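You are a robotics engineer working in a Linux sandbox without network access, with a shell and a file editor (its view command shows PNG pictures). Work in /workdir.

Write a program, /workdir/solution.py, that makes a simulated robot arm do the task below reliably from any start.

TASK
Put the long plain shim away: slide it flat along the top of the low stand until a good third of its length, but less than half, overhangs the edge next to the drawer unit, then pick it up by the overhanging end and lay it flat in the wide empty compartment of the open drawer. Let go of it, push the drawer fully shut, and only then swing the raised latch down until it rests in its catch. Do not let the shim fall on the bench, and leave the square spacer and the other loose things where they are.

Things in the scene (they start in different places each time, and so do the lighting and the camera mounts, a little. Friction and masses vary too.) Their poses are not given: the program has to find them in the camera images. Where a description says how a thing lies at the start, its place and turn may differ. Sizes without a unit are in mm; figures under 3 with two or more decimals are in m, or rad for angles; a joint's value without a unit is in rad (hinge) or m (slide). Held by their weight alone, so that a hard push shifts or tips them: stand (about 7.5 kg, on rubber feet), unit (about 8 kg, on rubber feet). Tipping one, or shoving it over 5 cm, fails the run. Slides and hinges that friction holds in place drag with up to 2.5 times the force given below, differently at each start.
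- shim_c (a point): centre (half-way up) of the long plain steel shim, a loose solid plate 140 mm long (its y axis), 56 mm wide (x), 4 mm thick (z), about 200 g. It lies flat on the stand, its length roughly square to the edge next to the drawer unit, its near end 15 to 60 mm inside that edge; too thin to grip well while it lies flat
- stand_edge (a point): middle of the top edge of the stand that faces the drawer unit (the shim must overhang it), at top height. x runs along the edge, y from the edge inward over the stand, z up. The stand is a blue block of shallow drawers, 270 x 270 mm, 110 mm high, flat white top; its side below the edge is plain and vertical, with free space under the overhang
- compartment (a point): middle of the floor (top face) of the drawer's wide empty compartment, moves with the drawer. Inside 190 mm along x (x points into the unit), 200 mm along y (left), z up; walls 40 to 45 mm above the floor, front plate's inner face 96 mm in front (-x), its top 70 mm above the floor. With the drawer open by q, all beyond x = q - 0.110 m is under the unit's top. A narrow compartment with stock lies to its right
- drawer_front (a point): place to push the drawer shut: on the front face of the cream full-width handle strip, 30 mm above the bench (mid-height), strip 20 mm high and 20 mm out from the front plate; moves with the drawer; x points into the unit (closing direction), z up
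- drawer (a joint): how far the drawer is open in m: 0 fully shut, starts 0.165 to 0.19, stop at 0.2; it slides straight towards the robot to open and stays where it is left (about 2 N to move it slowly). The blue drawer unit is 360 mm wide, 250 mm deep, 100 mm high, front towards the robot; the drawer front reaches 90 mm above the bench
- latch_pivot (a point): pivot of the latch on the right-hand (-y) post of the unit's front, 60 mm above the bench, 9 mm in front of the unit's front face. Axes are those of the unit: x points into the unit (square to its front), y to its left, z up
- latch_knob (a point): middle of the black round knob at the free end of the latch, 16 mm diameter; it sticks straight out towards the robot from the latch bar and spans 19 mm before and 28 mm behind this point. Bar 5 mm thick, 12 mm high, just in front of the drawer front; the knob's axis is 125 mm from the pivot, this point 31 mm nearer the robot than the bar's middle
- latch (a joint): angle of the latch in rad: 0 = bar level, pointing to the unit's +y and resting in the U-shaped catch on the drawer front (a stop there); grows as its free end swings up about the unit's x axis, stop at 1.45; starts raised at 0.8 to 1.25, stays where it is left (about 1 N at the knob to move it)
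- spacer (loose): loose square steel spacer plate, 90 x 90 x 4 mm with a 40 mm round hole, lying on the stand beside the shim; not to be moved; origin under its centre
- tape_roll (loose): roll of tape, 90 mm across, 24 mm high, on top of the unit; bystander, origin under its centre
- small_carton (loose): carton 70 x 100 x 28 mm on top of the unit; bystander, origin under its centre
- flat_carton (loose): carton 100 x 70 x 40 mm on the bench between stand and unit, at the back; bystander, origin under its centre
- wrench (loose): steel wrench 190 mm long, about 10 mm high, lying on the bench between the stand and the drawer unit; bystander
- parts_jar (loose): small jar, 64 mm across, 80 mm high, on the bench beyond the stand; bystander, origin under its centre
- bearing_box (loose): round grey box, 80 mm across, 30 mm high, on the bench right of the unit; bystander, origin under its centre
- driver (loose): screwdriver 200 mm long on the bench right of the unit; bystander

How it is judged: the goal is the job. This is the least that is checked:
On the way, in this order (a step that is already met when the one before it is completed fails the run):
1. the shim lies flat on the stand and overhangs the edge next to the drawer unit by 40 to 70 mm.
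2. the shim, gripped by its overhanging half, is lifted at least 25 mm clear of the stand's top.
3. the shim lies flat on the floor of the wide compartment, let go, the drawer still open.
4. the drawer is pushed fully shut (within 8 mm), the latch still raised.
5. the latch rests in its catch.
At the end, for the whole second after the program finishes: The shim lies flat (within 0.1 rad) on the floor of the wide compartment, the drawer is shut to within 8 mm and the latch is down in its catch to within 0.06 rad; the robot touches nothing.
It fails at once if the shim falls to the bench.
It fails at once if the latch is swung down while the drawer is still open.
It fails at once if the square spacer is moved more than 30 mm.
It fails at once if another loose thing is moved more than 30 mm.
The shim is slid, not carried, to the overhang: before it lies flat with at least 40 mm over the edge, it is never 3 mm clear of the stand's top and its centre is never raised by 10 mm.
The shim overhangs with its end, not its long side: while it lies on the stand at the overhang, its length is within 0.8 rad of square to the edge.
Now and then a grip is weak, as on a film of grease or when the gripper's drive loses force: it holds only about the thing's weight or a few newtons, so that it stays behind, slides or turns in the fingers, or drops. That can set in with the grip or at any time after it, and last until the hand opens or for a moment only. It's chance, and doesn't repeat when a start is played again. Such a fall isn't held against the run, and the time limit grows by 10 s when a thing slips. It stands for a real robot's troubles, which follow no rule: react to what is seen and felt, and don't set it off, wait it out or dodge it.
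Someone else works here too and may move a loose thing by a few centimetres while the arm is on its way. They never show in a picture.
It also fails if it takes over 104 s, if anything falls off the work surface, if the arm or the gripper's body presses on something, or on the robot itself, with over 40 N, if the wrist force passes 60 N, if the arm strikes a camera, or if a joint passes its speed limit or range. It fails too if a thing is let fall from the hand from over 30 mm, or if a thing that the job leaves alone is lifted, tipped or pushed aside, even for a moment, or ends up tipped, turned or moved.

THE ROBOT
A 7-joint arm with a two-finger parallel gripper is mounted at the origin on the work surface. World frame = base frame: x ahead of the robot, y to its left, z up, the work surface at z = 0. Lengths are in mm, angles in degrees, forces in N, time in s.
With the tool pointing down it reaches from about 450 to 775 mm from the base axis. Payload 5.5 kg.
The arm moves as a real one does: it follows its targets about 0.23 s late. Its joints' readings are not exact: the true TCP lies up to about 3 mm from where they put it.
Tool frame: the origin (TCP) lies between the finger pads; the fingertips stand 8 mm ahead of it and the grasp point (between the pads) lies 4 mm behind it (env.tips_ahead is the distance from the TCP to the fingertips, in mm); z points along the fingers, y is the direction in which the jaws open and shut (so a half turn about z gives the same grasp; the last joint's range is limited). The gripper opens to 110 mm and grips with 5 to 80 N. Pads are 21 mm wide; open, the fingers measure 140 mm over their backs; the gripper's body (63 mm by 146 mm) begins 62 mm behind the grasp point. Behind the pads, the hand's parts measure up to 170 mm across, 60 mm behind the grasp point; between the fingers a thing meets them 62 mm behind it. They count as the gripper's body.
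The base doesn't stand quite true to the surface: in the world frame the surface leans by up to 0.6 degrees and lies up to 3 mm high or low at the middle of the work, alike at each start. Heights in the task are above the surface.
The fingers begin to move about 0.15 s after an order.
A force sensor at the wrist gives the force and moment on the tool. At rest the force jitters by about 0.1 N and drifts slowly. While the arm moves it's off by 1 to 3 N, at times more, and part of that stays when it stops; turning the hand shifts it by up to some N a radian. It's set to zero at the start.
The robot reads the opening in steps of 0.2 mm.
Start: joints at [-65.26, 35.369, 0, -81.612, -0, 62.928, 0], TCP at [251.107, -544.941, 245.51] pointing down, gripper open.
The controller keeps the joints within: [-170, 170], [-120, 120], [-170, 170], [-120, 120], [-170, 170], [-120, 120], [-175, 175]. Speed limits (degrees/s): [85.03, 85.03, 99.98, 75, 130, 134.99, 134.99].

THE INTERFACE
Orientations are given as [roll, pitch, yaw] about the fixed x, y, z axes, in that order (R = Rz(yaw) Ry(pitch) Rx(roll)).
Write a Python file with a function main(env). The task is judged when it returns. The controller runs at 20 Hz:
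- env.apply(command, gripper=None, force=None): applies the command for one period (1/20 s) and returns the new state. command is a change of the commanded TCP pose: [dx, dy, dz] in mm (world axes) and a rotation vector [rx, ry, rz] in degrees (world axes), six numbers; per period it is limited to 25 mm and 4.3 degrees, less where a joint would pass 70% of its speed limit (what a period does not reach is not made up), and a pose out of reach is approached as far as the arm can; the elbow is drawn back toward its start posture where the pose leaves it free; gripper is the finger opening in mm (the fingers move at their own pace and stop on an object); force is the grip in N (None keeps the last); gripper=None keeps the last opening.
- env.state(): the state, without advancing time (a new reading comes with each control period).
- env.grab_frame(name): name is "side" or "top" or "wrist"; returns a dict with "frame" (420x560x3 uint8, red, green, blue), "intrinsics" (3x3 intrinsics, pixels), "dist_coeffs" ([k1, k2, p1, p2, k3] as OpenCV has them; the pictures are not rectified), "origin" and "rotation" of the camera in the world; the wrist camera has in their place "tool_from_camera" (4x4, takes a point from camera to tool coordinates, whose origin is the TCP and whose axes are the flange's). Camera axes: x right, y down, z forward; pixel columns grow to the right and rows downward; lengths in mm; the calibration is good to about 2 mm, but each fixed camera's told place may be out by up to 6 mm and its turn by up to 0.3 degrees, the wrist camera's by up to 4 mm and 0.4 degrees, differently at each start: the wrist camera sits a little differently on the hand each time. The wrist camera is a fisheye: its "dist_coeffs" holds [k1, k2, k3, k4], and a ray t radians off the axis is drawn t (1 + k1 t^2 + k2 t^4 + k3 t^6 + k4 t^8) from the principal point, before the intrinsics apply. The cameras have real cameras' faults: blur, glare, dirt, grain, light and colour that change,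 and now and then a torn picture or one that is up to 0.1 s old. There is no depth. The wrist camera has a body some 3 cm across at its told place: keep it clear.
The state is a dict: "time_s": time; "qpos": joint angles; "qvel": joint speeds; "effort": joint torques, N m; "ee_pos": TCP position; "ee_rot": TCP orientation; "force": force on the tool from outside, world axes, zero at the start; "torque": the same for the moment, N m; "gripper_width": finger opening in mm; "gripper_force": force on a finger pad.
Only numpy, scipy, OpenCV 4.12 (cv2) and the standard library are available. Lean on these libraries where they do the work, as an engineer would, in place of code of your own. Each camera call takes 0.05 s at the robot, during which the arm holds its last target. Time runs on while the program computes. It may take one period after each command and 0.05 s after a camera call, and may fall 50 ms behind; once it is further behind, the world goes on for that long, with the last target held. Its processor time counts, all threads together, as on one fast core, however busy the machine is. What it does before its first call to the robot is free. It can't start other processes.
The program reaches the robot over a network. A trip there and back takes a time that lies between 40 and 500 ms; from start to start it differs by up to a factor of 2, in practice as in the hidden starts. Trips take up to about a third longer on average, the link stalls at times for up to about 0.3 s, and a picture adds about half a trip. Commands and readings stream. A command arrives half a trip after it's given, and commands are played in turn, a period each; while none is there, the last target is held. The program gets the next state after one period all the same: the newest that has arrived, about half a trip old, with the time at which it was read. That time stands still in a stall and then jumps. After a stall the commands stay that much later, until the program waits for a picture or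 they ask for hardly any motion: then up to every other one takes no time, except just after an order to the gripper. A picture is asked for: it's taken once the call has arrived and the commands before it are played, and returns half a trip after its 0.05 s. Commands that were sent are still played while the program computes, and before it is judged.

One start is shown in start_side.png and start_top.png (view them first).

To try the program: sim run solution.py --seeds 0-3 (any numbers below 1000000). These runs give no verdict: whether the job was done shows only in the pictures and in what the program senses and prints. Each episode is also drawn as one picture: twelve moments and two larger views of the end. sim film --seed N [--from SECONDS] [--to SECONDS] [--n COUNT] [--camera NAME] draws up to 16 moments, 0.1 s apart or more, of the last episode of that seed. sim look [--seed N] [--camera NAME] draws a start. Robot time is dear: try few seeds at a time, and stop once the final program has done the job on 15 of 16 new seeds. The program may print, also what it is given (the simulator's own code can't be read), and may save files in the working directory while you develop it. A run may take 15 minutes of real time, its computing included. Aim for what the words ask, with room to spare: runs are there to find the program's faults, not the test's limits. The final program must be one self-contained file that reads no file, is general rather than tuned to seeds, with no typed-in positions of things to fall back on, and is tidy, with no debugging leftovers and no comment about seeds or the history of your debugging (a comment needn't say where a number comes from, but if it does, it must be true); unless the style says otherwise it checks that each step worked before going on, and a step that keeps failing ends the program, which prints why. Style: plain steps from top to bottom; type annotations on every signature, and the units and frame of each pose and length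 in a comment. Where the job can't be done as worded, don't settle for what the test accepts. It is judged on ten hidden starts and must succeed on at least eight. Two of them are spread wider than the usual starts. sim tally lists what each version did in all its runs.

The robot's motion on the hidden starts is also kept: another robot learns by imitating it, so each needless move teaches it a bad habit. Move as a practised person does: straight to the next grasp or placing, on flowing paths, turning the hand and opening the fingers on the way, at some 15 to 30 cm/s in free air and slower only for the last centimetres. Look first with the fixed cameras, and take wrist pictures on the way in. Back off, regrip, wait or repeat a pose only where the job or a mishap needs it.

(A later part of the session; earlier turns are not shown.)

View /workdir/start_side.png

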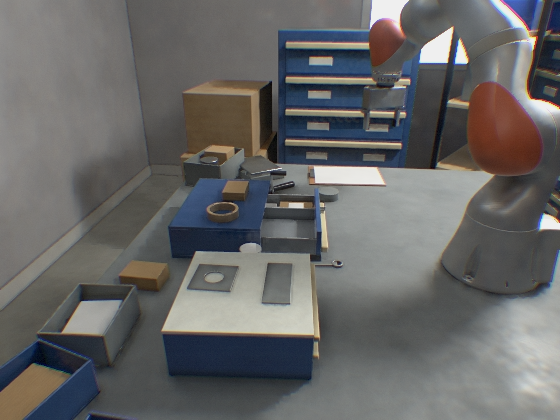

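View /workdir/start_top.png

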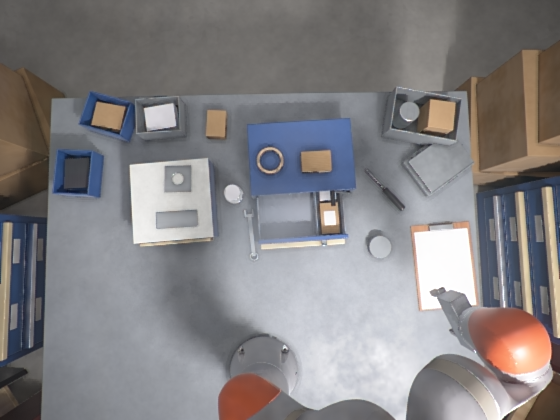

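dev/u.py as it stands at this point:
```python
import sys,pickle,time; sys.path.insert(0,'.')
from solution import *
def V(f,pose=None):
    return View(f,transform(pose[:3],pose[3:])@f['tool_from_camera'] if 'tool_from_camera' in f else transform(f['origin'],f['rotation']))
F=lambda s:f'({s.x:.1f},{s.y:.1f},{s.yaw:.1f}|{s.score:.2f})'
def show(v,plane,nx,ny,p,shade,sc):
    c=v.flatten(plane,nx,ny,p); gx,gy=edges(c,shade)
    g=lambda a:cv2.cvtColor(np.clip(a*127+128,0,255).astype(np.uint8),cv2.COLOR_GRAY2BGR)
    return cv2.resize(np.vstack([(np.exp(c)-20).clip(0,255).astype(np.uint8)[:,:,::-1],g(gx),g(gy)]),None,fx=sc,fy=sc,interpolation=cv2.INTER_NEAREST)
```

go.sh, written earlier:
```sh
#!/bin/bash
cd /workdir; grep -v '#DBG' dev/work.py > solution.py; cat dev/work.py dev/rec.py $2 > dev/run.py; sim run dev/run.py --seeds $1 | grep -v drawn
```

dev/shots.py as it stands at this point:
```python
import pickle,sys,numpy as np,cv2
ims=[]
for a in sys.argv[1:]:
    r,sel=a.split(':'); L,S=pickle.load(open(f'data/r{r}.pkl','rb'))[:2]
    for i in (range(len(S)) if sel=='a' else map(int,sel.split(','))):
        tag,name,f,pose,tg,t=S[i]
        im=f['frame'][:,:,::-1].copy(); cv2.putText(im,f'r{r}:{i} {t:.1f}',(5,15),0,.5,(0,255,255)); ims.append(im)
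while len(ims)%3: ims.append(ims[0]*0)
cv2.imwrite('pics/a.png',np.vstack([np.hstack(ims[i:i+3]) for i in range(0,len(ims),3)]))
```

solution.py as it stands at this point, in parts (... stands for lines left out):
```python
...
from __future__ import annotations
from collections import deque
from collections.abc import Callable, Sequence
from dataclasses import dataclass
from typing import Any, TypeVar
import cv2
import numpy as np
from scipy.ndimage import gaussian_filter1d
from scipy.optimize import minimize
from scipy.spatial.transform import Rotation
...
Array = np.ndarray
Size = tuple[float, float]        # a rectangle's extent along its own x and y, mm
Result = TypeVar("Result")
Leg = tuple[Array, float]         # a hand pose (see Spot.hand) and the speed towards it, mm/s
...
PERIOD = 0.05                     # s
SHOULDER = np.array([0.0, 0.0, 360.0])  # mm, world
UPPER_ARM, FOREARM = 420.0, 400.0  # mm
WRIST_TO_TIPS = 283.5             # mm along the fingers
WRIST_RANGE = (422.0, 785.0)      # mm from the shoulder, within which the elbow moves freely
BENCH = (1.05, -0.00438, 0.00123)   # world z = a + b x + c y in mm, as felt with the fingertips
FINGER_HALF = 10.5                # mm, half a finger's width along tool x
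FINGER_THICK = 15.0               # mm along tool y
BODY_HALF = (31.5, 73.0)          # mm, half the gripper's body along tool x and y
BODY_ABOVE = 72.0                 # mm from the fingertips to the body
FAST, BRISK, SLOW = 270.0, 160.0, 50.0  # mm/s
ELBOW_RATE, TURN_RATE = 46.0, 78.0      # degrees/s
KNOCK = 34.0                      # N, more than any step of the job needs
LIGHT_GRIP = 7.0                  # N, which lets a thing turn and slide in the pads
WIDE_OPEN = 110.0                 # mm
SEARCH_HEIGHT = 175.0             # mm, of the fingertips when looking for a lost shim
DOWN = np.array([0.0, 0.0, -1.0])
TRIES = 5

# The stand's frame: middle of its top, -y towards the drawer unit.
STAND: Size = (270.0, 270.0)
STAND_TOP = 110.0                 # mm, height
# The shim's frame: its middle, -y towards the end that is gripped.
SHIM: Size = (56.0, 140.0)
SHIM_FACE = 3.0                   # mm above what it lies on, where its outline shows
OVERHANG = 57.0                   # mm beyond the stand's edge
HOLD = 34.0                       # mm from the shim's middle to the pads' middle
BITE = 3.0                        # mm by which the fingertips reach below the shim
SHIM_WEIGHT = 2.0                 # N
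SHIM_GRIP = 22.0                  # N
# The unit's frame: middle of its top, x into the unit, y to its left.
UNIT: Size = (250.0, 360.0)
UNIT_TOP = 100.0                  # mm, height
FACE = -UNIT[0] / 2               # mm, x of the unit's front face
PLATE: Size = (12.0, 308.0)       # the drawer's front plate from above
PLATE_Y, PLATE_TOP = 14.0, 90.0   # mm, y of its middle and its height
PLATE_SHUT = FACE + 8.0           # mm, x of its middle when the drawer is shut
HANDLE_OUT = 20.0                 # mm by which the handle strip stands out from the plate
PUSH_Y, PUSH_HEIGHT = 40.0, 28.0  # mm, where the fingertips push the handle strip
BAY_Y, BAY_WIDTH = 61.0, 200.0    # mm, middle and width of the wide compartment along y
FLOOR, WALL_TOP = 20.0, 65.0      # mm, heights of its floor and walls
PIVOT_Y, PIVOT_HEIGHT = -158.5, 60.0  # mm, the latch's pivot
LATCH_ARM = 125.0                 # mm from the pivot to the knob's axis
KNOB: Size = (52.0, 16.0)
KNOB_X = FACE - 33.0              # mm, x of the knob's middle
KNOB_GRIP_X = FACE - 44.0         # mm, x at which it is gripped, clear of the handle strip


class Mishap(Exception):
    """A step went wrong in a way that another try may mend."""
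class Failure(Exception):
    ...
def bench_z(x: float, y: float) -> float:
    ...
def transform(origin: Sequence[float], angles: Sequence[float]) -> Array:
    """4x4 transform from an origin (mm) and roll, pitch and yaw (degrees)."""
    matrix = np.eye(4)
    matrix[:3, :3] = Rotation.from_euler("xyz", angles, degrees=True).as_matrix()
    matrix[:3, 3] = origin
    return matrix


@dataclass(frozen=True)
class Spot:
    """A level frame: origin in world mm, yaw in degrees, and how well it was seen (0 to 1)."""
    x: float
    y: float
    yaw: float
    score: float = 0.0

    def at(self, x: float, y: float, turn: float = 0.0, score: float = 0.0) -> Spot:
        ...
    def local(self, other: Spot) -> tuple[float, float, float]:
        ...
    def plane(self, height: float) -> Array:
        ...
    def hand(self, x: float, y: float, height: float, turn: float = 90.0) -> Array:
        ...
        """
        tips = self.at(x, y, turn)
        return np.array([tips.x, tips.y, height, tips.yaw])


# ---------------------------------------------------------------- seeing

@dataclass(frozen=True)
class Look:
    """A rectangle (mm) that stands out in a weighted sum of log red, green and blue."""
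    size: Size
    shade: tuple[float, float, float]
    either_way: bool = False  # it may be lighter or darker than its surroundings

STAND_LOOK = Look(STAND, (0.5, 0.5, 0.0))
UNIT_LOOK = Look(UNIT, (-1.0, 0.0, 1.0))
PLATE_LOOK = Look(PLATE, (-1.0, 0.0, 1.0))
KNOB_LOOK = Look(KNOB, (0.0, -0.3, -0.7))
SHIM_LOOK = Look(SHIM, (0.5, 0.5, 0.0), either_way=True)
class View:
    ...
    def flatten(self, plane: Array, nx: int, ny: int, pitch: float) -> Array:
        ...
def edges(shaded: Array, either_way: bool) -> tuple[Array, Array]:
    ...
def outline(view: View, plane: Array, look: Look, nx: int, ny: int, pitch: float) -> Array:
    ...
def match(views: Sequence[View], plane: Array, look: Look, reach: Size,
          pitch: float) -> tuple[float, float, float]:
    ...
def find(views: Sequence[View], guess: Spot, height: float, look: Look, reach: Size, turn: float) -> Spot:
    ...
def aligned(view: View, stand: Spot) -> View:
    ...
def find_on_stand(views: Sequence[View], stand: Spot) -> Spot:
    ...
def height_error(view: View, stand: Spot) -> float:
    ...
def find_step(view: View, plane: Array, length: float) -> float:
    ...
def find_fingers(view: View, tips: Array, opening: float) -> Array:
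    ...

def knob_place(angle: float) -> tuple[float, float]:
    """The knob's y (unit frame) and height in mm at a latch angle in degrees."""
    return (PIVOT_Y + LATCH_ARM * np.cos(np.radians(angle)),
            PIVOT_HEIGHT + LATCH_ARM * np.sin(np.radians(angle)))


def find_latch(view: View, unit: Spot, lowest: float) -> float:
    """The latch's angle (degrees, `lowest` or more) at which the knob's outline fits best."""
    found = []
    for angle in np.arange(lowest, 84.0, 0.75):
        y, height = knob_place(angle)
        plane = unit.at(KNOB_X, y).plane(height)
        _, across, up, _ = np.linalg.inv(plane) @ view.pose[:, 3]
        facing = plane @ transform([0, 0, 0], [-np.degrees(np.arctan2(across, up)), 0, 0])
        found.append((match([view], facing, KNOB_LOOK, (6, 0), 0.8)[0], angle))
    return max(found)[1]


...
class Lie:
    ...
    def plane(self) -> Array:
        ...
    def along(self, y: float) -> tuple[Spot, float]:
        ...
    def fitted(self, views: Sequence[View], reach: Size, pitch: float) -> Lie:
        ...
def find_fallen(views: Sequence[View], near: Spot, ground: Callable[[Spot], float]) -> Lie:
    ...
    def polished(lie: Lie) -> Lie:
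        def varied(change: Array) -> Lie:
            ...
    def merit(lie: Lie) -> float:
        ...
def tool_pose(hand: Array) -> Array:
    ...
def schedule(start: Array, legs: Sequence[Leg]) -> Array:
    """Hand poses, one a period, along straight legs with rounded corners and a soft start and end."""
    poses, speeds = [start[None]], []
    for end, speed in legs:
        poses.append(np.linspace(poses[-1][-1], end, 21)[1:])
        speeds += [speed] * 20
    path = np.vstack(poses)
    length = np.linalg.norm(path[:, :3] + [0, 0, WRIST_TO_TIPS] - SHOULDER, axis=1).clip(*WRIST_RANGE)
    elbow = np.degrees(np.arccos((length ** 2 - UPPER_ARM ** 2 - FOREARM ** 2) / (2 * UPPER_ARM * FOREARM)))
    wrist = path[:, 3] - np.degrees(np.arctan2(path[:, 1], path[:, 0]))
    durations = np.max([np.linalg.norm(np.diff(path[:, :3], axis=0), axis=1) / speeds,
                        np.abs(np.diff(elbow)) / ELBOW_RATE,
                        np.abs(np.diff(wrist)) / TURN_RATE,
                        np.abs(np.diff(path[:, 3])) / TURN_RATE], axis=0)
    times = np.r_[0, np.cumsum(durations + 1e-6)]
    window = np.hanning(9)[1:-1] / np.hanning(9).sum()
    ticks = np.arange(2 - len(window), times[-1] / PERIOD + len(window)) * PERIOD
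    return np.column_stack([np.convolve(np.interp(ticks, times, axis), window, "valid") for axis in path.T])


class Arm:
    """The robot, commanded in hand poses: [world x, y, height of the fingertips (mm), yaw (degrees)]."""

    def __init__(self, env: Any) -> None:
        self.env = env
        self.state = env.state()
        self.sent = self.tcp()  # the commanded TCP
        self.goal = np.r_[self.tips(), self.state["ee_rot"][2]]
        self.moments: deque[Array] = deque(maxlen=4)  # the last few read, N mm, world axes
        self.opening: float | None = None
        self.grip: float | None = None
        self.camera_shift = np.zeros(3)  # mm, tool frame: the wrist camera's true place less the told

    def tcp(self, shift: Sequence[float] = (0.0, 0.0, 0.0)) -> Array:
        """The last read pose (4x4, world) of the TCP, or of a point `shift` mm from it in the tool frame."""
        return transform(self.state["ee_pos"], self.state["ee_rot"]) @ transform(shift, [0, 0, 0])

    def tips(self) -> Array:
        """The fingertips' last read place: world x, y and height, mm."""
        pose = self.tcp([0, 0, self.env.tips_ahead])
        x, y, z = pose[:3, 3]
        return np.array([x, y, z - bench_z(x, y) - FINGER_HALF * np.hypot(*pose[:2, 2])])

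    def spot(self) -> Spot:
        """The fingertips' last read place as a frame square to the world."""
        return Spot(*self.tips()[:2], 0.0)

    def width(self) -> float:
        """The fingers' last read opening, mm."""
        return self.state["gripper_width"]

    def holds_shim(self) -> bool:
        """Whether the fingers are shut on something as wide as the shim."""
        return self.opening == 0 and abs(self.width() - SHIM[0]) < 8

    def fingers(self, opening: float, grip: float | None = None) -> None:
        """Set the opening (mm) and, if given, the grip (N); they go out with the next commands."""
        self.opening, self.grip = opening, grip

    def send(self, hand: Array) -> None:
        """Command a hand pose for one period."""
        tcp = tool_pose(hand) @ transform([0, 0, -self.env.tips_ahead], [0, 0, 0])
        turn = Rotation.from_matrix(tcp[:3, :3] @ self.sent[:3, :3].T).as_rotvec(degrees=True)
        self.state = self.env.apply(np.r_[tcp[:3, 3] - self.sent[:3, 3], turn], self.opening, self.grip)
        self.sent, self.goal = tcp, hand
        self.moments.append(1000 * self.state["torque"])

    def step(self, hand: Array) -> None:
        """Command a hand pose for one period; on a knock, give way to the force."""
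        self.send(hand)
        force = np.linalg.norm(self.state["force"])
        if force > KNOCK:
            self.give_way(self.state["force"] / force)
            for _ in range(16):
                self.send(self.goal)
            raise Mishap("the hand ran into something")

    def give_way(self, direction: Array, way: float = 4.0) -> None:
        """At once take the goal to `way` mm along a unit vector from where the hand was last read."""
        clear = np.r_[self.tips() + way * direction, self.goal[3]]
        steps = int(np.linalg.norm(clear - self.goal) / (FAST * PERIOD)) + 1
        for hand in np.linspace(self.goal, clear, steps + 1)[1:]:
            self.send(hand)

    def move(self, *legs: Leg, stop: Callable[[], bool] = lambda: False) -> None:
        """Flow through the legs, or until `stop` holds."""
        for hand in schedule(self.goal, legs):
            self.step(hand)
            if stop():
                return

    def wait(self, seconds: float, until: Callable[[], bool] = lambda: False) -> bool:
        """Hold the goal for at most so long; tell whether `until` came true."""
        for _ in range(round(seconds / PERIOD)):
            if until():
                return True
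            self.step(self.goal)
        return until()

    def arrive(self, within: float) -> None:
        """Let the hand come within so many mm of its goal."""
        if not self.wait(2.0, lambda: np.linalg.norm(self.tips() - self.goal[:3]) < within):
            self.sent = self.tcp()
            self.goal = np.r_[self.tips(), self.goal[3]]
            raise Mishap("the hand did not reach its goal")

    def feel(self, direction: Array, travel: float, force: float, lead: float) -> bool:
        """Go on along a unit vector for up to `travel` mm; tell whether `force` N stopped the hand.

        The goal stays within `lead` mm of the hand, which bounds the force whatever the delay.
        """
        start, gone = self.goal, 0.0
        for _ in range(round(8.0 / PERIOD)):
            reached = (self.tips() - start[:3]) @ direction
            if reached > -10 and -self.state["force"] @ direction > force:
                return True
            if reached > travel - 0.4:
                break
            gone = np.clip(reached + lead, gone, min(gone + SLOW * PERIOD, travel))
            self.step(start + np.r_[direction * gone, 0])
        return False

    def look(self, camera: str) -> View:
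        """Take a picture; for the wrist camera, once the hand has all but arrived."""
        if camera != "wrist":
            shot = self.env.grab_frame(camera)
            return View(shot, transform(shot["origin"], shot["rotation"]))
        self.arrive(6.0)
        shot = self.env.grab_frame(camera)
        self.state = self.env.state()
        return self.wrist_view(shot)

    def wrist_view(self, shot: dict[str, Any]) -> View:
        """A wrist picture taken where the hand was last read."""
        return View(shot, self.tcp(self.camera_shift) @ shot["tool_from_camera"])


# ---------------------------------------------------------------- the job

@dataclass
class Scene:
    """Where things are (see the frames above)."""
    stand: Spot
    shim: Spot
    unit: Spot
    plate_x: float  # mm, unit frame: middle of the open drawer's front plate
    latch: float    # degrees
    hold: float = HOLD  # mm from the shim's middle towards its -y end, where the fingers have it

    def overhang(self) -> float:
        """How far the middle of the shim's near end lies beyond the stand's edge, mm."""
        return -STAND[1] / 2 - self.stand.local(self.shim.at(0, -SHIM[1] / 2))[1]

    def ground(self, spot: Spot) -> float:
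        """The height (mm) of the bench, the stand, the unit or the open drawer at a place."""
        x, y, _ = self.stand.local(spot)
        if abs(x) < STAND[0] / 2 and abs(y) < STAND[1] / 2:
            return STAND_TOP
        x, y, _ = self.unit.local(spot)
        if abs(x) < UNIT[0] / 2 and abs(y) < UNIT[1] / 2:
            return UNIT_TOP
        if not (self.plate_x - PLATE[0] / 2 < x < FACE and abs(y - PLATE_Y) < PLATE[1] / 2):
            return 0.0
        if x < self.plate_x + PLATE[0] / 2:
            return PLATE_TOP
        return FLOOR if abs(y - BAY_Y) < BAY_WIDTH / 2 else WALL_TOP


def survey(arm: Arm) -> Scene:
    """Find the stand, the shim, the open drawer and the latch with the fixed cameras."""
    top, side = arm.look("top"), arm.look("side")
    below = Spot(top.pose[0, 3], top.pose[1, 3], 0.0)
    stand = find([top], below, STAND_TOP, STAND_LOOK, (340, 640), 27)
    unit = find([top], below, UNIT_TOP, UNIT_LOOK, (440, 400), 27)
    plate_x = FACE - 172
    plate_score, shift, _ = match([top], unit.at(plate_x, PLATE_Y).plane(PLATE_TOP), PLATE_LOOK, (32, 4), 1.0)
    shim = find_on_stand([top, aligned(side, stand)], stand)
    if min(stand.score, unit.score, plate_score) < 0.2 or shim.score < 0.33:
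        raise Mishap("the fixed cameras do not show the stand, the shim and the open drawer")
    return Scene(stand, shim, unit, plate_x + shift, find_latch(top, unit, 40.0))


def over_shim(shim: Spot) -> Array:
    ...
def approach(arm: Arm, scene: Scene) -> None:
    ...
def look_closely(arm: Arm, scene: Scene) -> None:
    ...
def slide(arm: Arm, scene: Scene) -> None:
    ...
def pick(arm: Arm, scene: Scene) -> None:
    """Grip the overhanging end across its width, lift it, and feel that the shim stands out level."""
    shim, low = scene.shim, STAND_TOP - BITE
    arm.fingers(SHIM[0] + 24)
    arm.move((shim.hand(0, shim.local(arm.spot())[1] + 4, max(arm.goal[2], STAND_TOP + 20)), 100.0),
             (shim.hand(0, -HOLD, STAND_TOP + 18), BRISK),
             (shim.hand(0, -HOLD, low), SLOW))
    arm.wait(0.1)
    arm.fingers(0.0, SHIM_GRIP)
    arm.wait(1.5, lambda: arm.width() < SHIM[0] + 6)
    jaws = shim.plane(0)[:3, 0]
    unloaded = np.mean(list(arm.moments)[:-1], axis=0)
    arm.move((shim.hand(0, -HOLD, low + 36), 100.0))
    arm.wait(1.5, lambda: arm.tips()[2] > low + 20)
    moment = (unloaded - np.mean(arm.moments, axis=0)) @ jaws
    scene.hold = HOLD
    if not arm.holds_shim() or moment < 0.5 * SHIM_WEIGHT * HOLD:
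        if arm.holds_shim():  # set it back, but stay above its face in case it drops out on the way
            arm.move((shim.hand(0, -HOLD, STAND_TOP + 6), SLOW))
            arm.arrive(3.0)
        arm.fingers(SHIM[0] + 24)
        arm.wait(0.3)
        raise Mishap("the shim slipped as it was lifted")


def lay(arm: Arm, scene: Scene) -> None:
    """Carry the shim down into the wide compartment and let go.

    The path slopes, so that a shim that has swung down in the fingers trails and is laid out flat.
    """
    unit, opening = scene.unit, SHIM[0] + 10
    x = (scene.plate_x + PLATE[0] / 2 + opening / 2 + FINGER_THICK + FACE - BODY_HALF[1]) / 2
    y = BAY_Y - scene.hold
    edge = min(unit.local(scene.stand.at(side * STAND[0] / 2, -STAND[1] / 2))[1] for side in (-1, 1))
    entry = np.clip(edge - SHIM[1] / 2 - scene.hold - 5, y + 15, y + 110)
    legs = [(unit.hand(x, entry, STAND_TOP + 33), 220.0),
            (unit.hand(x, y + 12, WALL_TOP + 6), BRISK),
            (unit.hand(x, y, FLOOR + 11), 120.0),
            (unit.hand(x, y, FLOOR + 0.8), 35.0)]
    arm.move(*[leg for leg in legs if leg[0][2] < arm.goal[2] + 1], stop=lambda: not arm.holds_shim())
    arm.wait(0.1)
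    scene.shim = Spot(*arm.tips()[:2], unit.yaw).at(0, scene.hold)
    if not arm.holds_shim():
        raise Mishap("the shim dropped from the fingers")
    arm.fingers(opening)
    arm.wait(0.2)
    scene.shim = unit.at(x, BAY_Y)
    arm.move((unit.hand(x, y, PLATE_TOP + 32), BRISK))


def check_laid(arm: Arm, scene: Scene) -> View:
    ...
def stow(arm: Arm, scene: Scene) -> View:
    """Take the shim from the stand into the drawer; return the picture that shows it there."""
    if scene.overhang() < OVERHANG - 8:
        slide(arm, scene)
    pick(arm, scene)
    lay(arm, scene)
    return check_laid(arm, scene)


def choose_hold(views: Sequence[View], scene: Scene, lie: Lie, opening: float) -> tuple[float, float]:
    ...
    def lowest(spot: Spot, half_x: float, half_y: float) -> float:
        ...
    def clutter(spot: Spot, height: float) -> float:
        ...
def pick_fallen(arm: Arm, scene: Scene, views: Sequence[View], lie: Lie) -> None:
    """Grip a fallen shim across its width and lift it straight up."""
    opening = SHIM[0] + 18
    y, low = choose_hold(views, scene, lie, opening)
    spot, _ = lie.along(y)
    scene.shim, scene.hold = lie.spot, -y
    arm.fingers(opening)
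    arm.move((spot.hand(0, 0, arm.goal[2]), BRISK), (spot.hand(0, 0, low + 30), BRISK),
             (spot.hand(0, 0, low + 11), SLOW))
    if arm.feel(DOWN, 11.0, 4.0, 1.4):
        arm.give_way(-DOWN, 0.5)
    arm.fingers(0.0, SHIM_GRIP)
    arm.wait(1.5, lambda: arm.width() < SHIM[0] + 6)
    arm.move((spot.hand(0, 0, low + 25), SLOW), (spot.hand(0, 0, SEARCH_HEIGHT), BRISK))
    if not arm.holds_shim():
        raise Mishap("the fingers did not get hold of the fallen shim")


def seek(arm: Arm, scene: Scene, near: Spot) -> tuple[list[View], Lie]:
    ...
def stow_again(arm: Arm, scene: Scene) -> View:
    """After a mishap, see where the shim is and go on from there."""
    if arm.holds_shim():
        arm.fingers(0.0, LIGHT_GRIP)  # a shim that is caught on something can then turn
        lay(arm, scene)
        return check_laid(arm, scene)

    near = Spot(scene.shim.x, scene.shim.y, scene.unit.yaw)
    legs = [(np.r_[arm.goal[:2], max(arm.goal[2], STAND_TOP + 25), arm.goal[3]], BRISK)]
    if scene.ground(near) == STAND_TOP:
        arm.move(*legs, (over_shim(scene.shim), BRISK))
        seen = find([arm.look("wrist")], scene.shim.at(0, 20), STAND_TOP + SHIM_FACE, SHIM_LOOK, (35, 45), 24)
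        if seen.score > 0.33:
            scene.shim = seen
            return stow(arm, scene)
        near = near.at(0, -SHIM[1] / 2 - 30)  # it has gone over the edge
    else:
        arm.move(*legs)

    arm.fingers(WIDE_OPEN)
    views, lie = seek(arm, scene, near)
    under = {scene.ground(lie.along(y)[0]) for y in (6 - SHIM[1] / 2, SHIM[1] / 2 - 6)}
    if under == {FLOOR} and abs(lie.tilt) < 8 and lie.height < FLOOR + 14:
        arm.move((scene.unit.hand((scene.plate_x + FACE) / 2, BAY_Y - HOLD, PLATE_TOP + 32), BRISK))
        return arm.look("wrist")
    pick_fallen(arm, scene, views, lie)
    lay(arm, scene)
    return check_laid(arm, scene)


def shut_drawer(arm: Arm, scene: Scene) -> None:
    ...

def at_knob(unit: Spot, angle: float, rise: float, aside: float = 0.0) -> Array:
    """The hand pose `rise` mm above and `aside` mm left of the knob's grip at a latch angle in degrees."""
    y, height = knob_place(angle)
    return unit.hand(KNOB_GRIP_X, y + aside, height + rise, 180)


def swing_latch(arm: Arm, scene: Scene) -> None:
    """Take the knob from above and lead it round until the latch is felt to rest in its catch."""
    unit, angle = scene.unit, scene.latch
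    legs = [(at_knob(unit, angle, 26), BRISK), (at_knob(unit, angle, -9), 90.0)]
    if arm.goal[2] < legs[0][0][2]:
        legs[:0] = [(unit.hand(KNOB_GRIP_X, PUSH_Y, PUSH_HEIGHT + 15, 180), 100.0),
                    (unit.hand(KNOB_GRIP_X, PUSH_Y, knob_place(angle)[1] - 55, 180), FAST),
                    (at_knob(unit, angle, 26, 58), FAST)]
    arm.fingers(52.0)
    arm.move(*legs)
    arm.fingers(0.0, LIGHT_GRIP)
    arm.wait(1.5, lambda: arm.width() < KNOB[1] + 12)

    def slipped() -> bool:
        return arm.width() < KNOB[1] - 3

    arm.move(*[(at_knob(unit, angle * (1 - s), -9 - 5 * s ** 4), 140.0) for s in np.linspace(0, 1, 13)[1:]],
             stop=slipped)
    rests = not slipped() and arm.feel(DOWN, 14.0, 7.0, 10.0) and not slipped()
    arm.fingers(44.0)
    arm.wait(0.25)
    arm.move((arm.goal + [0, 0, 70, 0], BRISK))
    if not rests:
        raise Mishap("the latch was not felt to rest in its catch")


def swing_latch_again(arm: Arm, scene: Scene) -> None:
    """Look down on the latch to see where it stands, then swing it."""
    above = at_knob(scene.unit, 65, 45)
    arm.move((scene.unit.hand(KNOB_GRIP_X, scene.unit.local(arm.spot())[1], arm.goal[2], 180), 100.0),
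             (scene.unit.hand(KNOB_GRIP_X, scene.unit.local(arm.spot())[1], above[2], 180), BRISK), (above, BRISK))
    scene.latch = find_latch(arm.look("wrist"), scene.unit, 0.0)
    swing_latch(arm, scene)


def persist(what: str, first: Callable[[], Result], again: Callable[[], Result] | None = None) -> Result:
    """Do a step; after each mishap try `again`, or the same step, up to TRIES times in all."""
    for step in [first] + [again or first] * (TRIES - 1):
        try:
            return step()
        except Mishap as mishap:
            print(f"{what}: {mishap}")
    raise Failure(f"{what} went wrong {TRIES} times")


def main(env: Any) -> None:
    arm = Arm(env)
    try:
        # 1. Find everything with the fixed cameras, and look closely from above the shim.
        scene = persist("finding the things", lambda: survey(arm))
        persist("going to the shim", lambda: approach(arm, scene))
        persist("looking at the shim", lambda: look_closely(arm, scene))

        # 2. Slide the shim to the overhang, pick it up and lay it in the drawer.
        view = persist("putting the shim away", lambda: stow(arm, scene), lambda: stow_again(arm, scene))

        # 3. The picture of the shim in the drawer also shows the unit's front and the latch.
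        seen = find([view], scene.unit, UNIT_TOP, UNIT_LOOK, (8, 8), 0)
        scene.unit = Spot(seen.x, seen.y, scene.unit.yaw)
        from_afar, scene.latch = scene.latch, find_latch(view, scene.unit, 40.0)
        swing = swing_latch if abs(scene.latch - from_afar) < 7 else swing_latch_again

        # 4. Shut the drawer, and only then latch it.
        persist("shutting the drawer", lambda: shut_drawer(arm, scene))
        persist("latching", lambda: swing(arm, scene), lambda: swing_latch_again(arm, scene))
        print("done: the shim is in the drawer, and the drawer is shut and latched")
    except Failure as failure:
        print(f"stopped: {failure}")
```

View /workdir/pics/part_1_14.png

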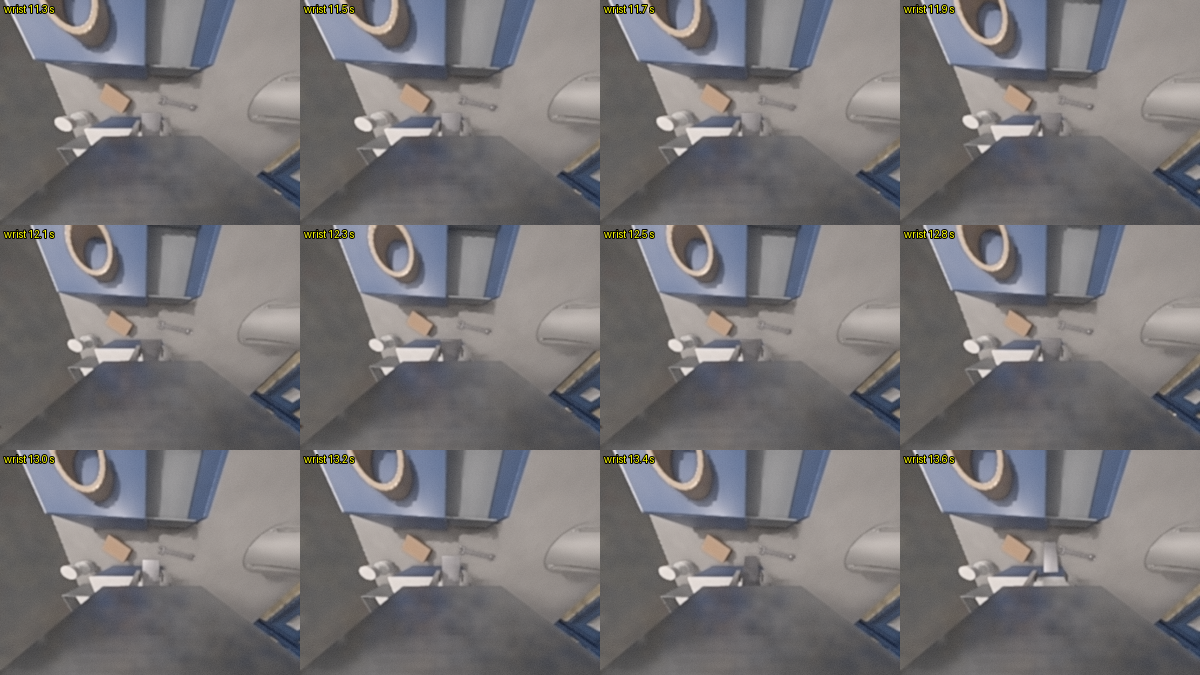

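```bash
cd /workdir; python - <<'E'
s=open('dev/work.py').read()
def rep(a,b):
    global s
    assert s.count(a)==1,(a,s.count(a)); s=s.replace(a,b)
rep("OVERHANG = 57.0 ","OVERHANG = 53.0 "); rep("HOLD = 34.0 ","HOLD = 37.0 ")
rep("OVERHANG - 8:","OVERHANG - 5:")
rep('''    arm.move((shim.hand(0, -HOLD, low + 36), 100.0))
    arm.wait(1.5, lambda: arm.tips()[2] > low + 20)
''','''    arm.move((shim.hand(0, -HOLD, low + 14), 70.0))
    arm.wait(1.5, lambda: arm.tips()[2] > low + 8)
''')
rep('''        if arm.holds_shim():  # set it back, but stay above its face in case it drops out on the way
            arm.move((shim.hand(0, -HOLD, STAND_TOP + 6), SLOW))
            arm.arrive(3.0)
''','''        arm.move((shim.hand(0, -HOLD, STAND_TOP + 5.5), SLOW))  # just above a shim that has dropped out
        arm.wait(0.2)
''')
rep("lift it, and feel that the shim stands out level","raise it a little, and feel that it holds")
a=s.index("    entry = np.clip("); b=s.index("    arm.wait(0.1)\n    scene.shim = Spot(")
s=s[:a]+'''    past_stand = np.clip(edge - SHIM[1] / 2 - scene.hold - 5, y + 15, y + 80)
    legs = [(np.r_[arm.goal[:2], max(arm.goal[2], STAND_TOP + 35), arm.goal[3]], BRISK),
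            (unit.hand(x, BAY_Y + BAY_WIDTH / 2, CARRY_HEIGHT), 220.0),
            (unit.hand(x, past_stand, STAND_TOP + 18), 200.0),
            (unit.hand(x, y + 12, WALL_TOP + 6), BRISK),
            (unit.hand(x, y, FLOOR + 11), 120.0),
            (unit.hand(x, y, FLOOR + 0.8), 35.0)]
    if arm.goal[2] < PLATE_TOP:  # taken up again on the way down
        legs = [leg for leg in legs if leg[0][2] < arm.goal[2]] or legs[-1:]
    arm.move(*legs, stop=lambda: not arm.holds_shim())
'''+s[b:]
rep('''    The path slopes, so that a shim that has swung down in the fingers trails and is laid out flat.
''','''    The path crosses the wall high and then slopes, so that a shim that has swung down in the fingers
    clears the wall, trails, and is laid out flat.
''')
rep("SEARCH_HEIGHT = 175.0             # mm, of the fingertips when looking for a lost shim","CARRY_HEIGHT = 172.0              # mm, of the fingertips over the drawer's wall")
s=s.replace("SEARCH_HEIGHT","CARRY_HEIGHT")
open('dev/work.py','w').write(s)
E
grep -v '#DBG' dev/work.py > solution.py
cat > dev/t11.py <<'E'
from u import *
def face(view,unit,angle):
    y,h=knob_place(angle); plane=unit.at(KNOB_X,y).plane(h); _,ac,up,_=np.linalg.inv(plane)@view.pose[:,3]
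    return plane@transform([0,0,0],[-np.degrees(np.arctan2(ac,up)),0,0])
A=np.arange(40,84,.75)
def c_edge(v,u): return np.array([match([v],face(v,u,a),KNOB_LOOK,(6,0),.8)[0] for a in A])
def c_reg(v,u):
    out=[]
    for a in A:
        f=v.flatten(face(v,u,a),20,13,1.)@np.float32((0,.3,.7))   # rows: y -13..13
        inner=[f[7:11].mean(0),f[16:20].mean(0)]; outer=[f[:4].mean(0),f[23:].mean(0)]
        out.append(np.mean([np.tanh((o-i)/.15).mean() for o,i in zip(outer,inner)]))
    return np.array(out)
for r,i in ((0,4),(1,4),(2,4),(3,4),(4,4),(5,4),(6,4),(7,4),(8,4),(9,4),(11,4),(12,4),(21,5),(22,7)):
    L,S=pickle.load(open(f'data/r{r}.pkl','rb')); top=V(S[0][2]); un=find([top],Spot(700,-150,0),100,UNIT_LOOK,(260,260),27)
    w=V(S[i][2],S[i][3]); uw=find([w],un,100,UNIT_LOOK,(14,14),0); uw=Spot(uw.x,uw.y,un.yaw)
    def d(c):
        k=np.argmax(c); o=c[np.abs(A-A[k])>7].max(); return f'{A[k]:.0f} {c[k]:.2f}/{o:.2f}'
    a,b,c,e=c_edge(top,un),c_edge(w,uw),c_reg(top,un),c_reg(w,uw)
    print(r,'edge',d(a),'|',d(b),'|',d(a+b),' reg',d(c),'|',d(e),'|',d(c+e))
E
python dev/t11.py; python dev/shots.py 22:7 21:5 9:4
```

View /workdir/pics/a.png

```text
0 edge 52 0.24/0.17 | 53 0.21/0.12 | 52 0.39/0.26  reg 51 0.99/0.79 | 53 0.98/0.37 | 52 1.92/0.47
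1 edge 60 0.24/0.17 | 60 0.30/0.09 | 60 0.52/0.21  reg 60 0.93/0.72 | 60 1.00/0.17 | 60 1.92/0.67
2 edge 48 0.25/0.21 | 48 0.26/0.09 | 48 0.43/0.27  reg 48 1.00/0.88 | 48 0.96/0.39 | 48 1.96/1.09
3 edge 59 0.29/0.17 | 60 0.21/0.09 | 60 0.49/0.22  reg 59 0.97/0.51 | 60 0.99/0.40 | 60 1.95/0.33
4 edge 53 0.39/0.21 | 53 0.19/0.13 | 53 0.58/0.25  reg 53 0.99/0.73 | 53 0.97/0.39 | 53 1.96/0.73
5 edge 63 0.27/0.16 | 60 0.25/0.10 | 60 0.47/0.19  reg 62 0.97/0.42 | 59 0.76/0.28 | 60 1.48/0.36
6 edge 48 0.34/0.16 | 48 0.13/0.12 | 48 0.46/0.22  reg 48 0.99/0.90 | 54 0.84/0.38 | 49 1.44/0.81
7 edge 55 0.28/0.15 | 54 0.19/0.09 | 54 0.45/0.21  reg 54 0.95/0.63 | 54 0.97/0.28 | 54 1.91/0.75
8 edge 61 0.28/0.18 | 62 0.20/0.08 | 62 0.46/0.21  reg 61 0.98/0.74 | 62 0.99/0.46 | 62 1.97/0.36
9 edge 66 0.34/0.17 | 65 0.28/0.08 | 65 0.43/0.21  reg 66 0.95/0.31 | 65 0.99/0.36 | 66 1.94/0.42
11 edge 56 0.36/0.22 | 61 0.18/0.13 | 56 0.54/0.23  reg 55 0.79/0.46 | 56 0.99/0.24 | 56 1.78/0.70
12 edge 63 0.20/0.17 | 62 0.22/0.08 | 62 0.31/0.18  reg 64 0.63/0.27 | 61 0.83/0.28 | 60 1.27/0.35
21 edge 70 0.17/0.14 | 66 0.28/0.08 | 66 0.41/0.19  reg 60 0.90/0.48 | 66 1.00/0.38 | 60 1.27/0.63
22 edge 64 0.25/0.09 | 80 0.12/0.09 | 64 0.29/0.19  reg 63 0.82/0.16 | 40 0.45/0.29 | 63 1.05/0.42
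```

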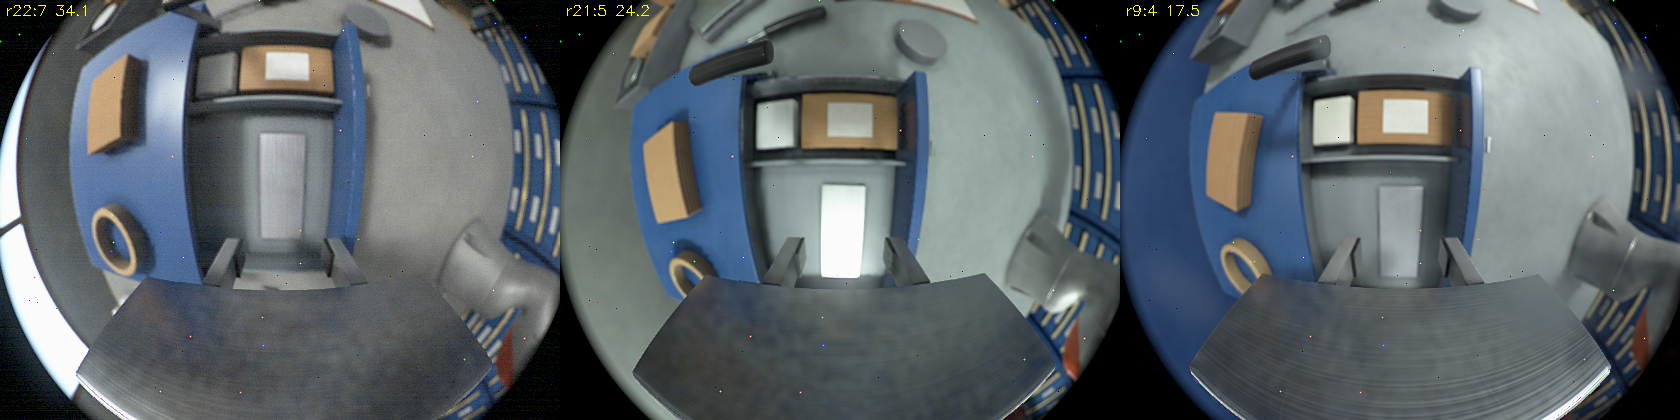

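```bash
cd /workdir; python - <<'E'
s=open('dev/work.py').read()
def rep(a,b):
    global s
    assert s.count(a)==1,(a,s.count(a)); s=s.replace(a,b)
a=s.index('def find_latch('); b=s.index('@dataclass(frozen=True)\nclass Lie')
s=s[:a]+'''def latch_scores(view: View, unit: Spot, angles: Array) -> Array:
    """How well the knob's outline fits the picture at each latch angle (degrees)."""
    scores = []
    for angle in angles:
        y, height = knob_place(angle)
        plane = unit.at(KNOB_X, y).plane(height)
        _, across, up, _ = np.linalg.inv(plane) @ view.pose[:, 3]
        facing = plane @ transform([0, 0, 0], [-np.degrees(np.arctan2(across, up)), 0, 0])
        scores.append(match([view], facing, KNOB_LOOK, (6, 0), 0.8)[0])
    return np.array(scores)


'''+s[b:]
rep("KNOB: Size","RAISED = np.arange(40.0, 84.0, 0.75)  # degrees, the angles tried for the raised latch\nKNOB: Size")
rep("    latch: float    # degrees\n","    latch: Array    # the top camera's score for each angle in RAISED\n")
rep("find_latch(top, unit, 40.0))","latch_scores(top, unit, RAISED))")
rep('''    scene.shim = unit.at(x, BAY_Y)
    arm.move((unit.hand(x, y, PLATE_TOP + 32), BRISK))
''','''    scene.shim = unit.at(x, BAY_Y)
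    arm.move((over_bay(scene), BRISK))
''')
rep('''    unit, opening = scene.unit, SHIM[0] + 10
    x = (scene.plate_x + PLATE[0] / 2 + opening / 2 + FINGER_THICK + FACE - BODY_HALF[1]) / 2
    y = BAY_Y - scene.hold
''','''    unit, x, y = scene.unit, scene.lay_x(), BAY_Y - scene.hold
''')
rep("    arm.fingers(opening)\n    arm.wait(0.2)\n","    arm.fingers(LET_GO)\n    arm.wait(0.2)\n")
rep("SHIM_GRIP = 22.0                  # N\n","SHIM_GRIP = 22.0                  # N\nLET_GO = SHIM[0] + 10             # mm, the opening that frees it\n")
rep('''    def ground(self''','''    def lay_x(self) -> float:
        """The unit-frame x (mm) at which the hand has as much room to the front plate as to the unit."""
        return (self.plate_x + PLATE[0] / 2 + LET_GO / 2 + FINGER_THICK + FACE - BODY_HALF[1]) / 2

    def ground(self''')
rep('''def lay(''','''def over_bay(scene: Scene) -> Array:
    """The hand pose from which the camera sees the compartment's floor, the unit's front and the knob."""
    return scene.unit.hand(scene.lay_x(), BAY_Y - HOLD, PLATE_TOP + 32)


def lay(''')
rep("arm.move((scene.unit.hand((scene.plate_x + FACE) / 2, BAY_Y - HOLD, PLATE_TOP + 32), BRISK))","arm.move((over_bay(scene), BRISK))")
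rep('''def swing_latch(arm: Arm, scene: Scene) -> None:
    """Take the knob from above and lead it round until the latch is felt to rest in its catch."""
    unit, angle = scene.unit, scene.latch
''','''def swing_latch(arm: Arm, unit: Spot, angle: float) -> None:
    """Take the knob (latch at `angle` degrees) from above and lead it round until it is felt to rest."""
''')
a=s.index('def swing_latch_again('); b=s.index('def persist(')
s=s[:a]+'''def look_and_latch(arm: Arm, unit: Spot) -> None:
    """Look down on the latch to see where it stands, then swing it."""
    above, y = at_knob(unit, 65, 45), unit.local(arm.spot())[1]
    arm.move((unit.hand(KNOB_GRIP_X, y, arm.goal[2], 180), 100.0),
             (unit.hand(KNOB_GRIP_X, y, above[2], 180), BRISK), (above, BRISK))
    angles = np.arange(0.0, RAISED[-1], 0.75)
    swing_latch(arm, unit, angles[np.argmax(latch_scores(arm.look("wrist"), unit, angles))])


def read_unit(view: View, scene: Scene) -> float | None:
    """Correct the unit's place from a picture over the drawer; return the latch's angle (degrees) if clear."""
    seen = find([view], scene.unit, UNIT_TOP, UNIT_LOOK, (8, 8), 0)
    print("unit", np.array(scene.unit.local(seen)), seen.score)  #DBG
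    if seen.score > 0.12:
        scene.unit = Spot(seen.x, seen.y, scene.unit.yaw)
    scores = scene.latch + latch_scores(view, scene.unit, RAISED)
    angle = RAISED[np.argmax(scores)]
    print("knob", angle, scores.max(), scores[np.abs(RAISED - angle) > 7].max())  #DBG
    return angle if scores.max() > 1.3 * scores[np.abs(RAISED - angle) > 7].max() else None


'''+s[b:]
a=s.index('        # 3. The picture'); b=s.index('        print("done')
s=s[:a]+'''        angle = read_unit(view, scene)

        # 3. Push the drawer shut.
        persist("shutting the drawer", lambda: shut_drawer(arm, scene))

        # 4. Only now swing the latch down.
        if angle is None:
            persist("latching", lambda: look_and_latch(arm, scene.unit))
        else:
            persist("latching", lambda: swing_latch(arm, scene.unit, angle), lambda: look_and_latch(arm, scene.unit))
'''+s[b:]
s=s.replace("stow_again(arm, scene))\n\n        angle","stow_again(arm, scene))\n        angle")
open('dev/work.py','w').write(s)
E
dev/go.sh 14 dev/h3.py; dev/go.sh 15-20
```

```text
seed 14: ran (34.16 s, 0.43 s of it while the program computed)
  peaks (forces smoothed over 0.04 s; joint_speed as a share of its limit): {'wrist_N': 19.92, 'joint_speed': 0.42}
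  printed:
    survey (648.6,276.8,5.0|0.69) (751.6,-202.1,2.5|0.49) 0.6 7.0 (585.1,244.5,-1.0|0.49)
    close (652.9,273.2,4.5|0.64) [-1.2  1.   1.6] (589.1,241.5,-1.5|0.00) (587.2,242.0,-1.0|0.46) (587.1,242.0,-1.0|0.46)
    pushed (590.0,149.9,4.5|0.00) (594.0,150.2,4.5|0.45)
    lift 11.85 -9.83 56.0 1.96 [ 0.1  0.4 -1.8]
    putting the shim away: the shim slipped as it was lifted
    again (594.0,150.2,4.5|0.00) (592.4,151.1,4.5|0.53)
    lift 17.77 74.13 55.55 21.97 [-0.1  0.7 -2.1]
    laid (536.5,-154.3,2.5|0.00) (538.1,-155.7,2.5|0.50)
    unit [-0.1 -6.5 -1.5] 0.19
    knob 62.5 0.41 0.19
    shut True -1.6 26.46
    latch 62.5 True 17.25 [-5.2 14.2 11.4] 41.1 31.51
    done: the shim is in the drawer, and the drawer is shut and latched
    saved r 23
1 run
seed 15: ran (29.57 s, 0.44 s of it while the program computed)
  peaks (forces smoothed over 0.04 s; joint_speed as a share of its limit): {'wrist_N': 20.82, 'joint_speed': 0.42}
  printed:
    survey (477.4,274.2,-6.0|0.62) (722.2,-236.7,-1.5|0.46) 0.49 6.0 (409.9,262.8,-2.0|0.49)
    close (478.6,274.1,-7.0|0.69) [ 0.8 -3.5  2.7] (411.0,263.8,-3.0|0.00) (410.7,266.9,-2.0|0.55) (410.4,266.4,-2.0|0.55)
    pushed (402.6,164.6,-7.0|0.00) (403.2,161.0,-5.5|0.37)
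    lift 12.97 79.37 55.55 21.97 [ 0.2 -0.3 -2.1]
    laid (507.6,-170.2,-1.5|0.00) (509.1,-170.2,-1.5|0.59)
    unit [ 0.3 -6.7 -1.5] 0.23
    knob 46.75 0.38 0.23
    shut True -0.04 22.57
    latch 46.75 True 17.7 [-2.8 14.5 11.2] 42.31 26.98
    done: the shim is in the drawer, and the drawer is shut and latched
    saved r 27
seed 16: ran (29.01 s, 0.47 s of it while the program computed)
  peaks (forces smoothed over 0.04 s; joint_speed as a share of its limit): {'wrist_N': 22.86, 'joint_speed': 0.44}
  printed:
    survey (580.0,343.8,-2.0|0.68) (746.5,-258.1,4.0|0.51) 0.48 16.0 (504.1,323.5,1.0|0.42)
    close (582.7,352.0,-3.0|0.59) [-2.1 -1.2  1.7] (506.5,333.0,0.0|0.00) (509.5,333.5,1.0|0.44) (509.0,333.0,0.5|0.45)
    pushed (507.8,237.7,-3.0|0.00) (509.2,235.6,-2.5|0.39)
    lift 12.19 71.33 55.55 21.98 [-0.9  0.2 -1.5]
    laid (533.0,-204.0,4.0|0.00) (531.2,-201.1,4.0|0.50)
    unit [-0.  -8.  -0.5] 0.2
    knob 71.5 0.48 0.24
    shut True 0.41 21.78
    latch 71.5 True 17.25 [-4.2 14.1 10.8] 39.91 26.53
    done: the shim is in the drawer, and the drawer is shut and latched
    saved r 25
seed 17: ran (27.7 s, 0.46 s of it while the program computed)
  peaks (forces smoothed over 0.04 s; joint_speed as a share of its limit): {'wrist_N': 21.83, 'joint_speed': 0.42}
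  printed:
    survey (608.8,235.2,-2.0|0.66) (710.2,-222.7,1.5|0.67) 0.56 8.0 (544.2,196.6,0.5|0.43)
    close (615.4,231.0,-3.0|0.56) [ 2.5 -0.8  2.6] (550.1,193.5,-0.5|0.00) (552.1,192.4,-1.5|0.55) (552.3,192.7,-1.5|0.55)
    pushed (549.1,116.3,-3.0|0.00) (549.1,115.8,-3.5|0.43)
    lift 11.62 63.79 55.55 21.96 [-0.3 -0.8 -1.6]
    laid (498.8,-171.7,1.5|0.00) (498.7,-170.2,2.0|0.58)
    unit [-1.2 -5.5 -1. ] 0.28
    knob 50.5 0.55 0.18
    shut True 0.47 20.84
    latch 50.5 True 18.82 [-2.  13.6 11.3] 40.44 25.18
    done: the shim is in the drawer, and the drawer is shut and latched
    saved r 26
seed 18: ran (27.37 s, 0.46 s of it while the program computed)
  peaks (forces smoothed over 0.04 s; joint_speed as a share of its limit): {'wrist_N': 24.01, 'joint_speed': 0.43}
  printed:
    survey (478.3,253.0,-6.0|0.21) (783.4,-139.8,0.5|0.60) 0.54 -3.0 (413.7,220.3,-2.0|0.41)
    close (473.4,257.5,-6.5|0.61) [2.6 0.  3.8] (408.6,225.4,-2.5|0.00) (407.1,226.5,-3.0|0.60) (407.6,226.5,-3.0|0.60)
    pushed (400.5,147.0,-6.5|0.00) (399.5,151.2,-7.5|0.35)
    lift 11.7 40.39 55.55 21.97 [ 0.4  0.4 -1. ]
    laid (556.1,-76.2,0.5|0.00) (556.0,-71.7,0.0|0.50)
    unit [ 1.2 -5.3 -1. ] 0.32
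    knob 52.0 0.51 0.19
    shut True 1.42 21.18
    latch 52.0 True 19.71 [ -0.9 -13.9  11.5] 54.46 24.88
    done: the shim is in the drawer, and the drawer is shut and latched
    saved r 24
seed 19: ran (31.75 s, 0.4 s of it while the program computed)
  peaks (forces smoothed over 0.04 s; joint_speed as a share of its limit): {'wrist_N': 23.29, 'joint_speed': 0.44}
  printed:
    survey (525.1,391.8,-6.0|0.66) (812.4,-72.7,0.5|0.66) 0.62 14.0 (456.4,383.9,-6.5|0.43)
    close (520.6,389.7,-7.0|0.62) [-0.6 -2.1  0.8] (451.8,383.1,-7.5|0.00) (451.9,380.6,-8.5|0.46) (451.9,380.6,-8.5|0.46)
    pushed (438.4,281.0,-7.0|0.00) (438.4,281.5,-7.5|0.40)
    lift 12.95 56.68 55.55 21.96 [ 0.3 -0.  -1.7]
    laid (593.8,-15.6,0.5|0.00) (593.3,-17.1,-0.5|0.52)
    unit [-0.  -9.2 -1. ] 0.31
    knob 58.75 0.26 0.22
    shut True 0.46 22.44
    latch 57.75 True 17.25 [-3.7 14.   9.7] 40.34 29.24
    done: the shim is in the drawer, and the drawer is shut and latched
    saved r 29
seed 20: ran (29.26 s, 0.46 s of it while the program computed)
  peaks (forces smoothed over 0.04 s; joint_speed as a share of its limit): {'wrist_N': 23.4, 'joint_speed': 0.42}
  printed:
    survey (521.9,170.4,0.0|0.73) (735.5,-202.4,5.5|0.58) 0.58 -4.0 (584.8,132.0,-2.5|0.46)
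    close (523.2,178.3,0.0|0.64) [ 0.8 -0.9  2.5] (586.0,140.0,-2.5|0.00) (586.0,140.0,-3.0|0.50) (585.5,140.0,-3.0|0.50)
    pushed (583.9,60.3,0.0|0.00) (583.9,59.3,-0.5|0.48)
    lift 11.95 59.08 55.55 21.96 [ 0.   0.4 -1.3]
    laid (509.4,-155.1,5.5|0.00) (509.4,-155.1,5.0|0.60)
    unit [-5.2 -5.5 -1. ] 0.33
    knob 64.75 0.34 0.21
    shut True 1.26 21.5
    latch 64.75 True 15.68 [-3.1 -8.9  7.4] 45.54 26.56
    done: the shim is in the drawer, and the drawer is shut and latched
    saved r 28
6 run
```

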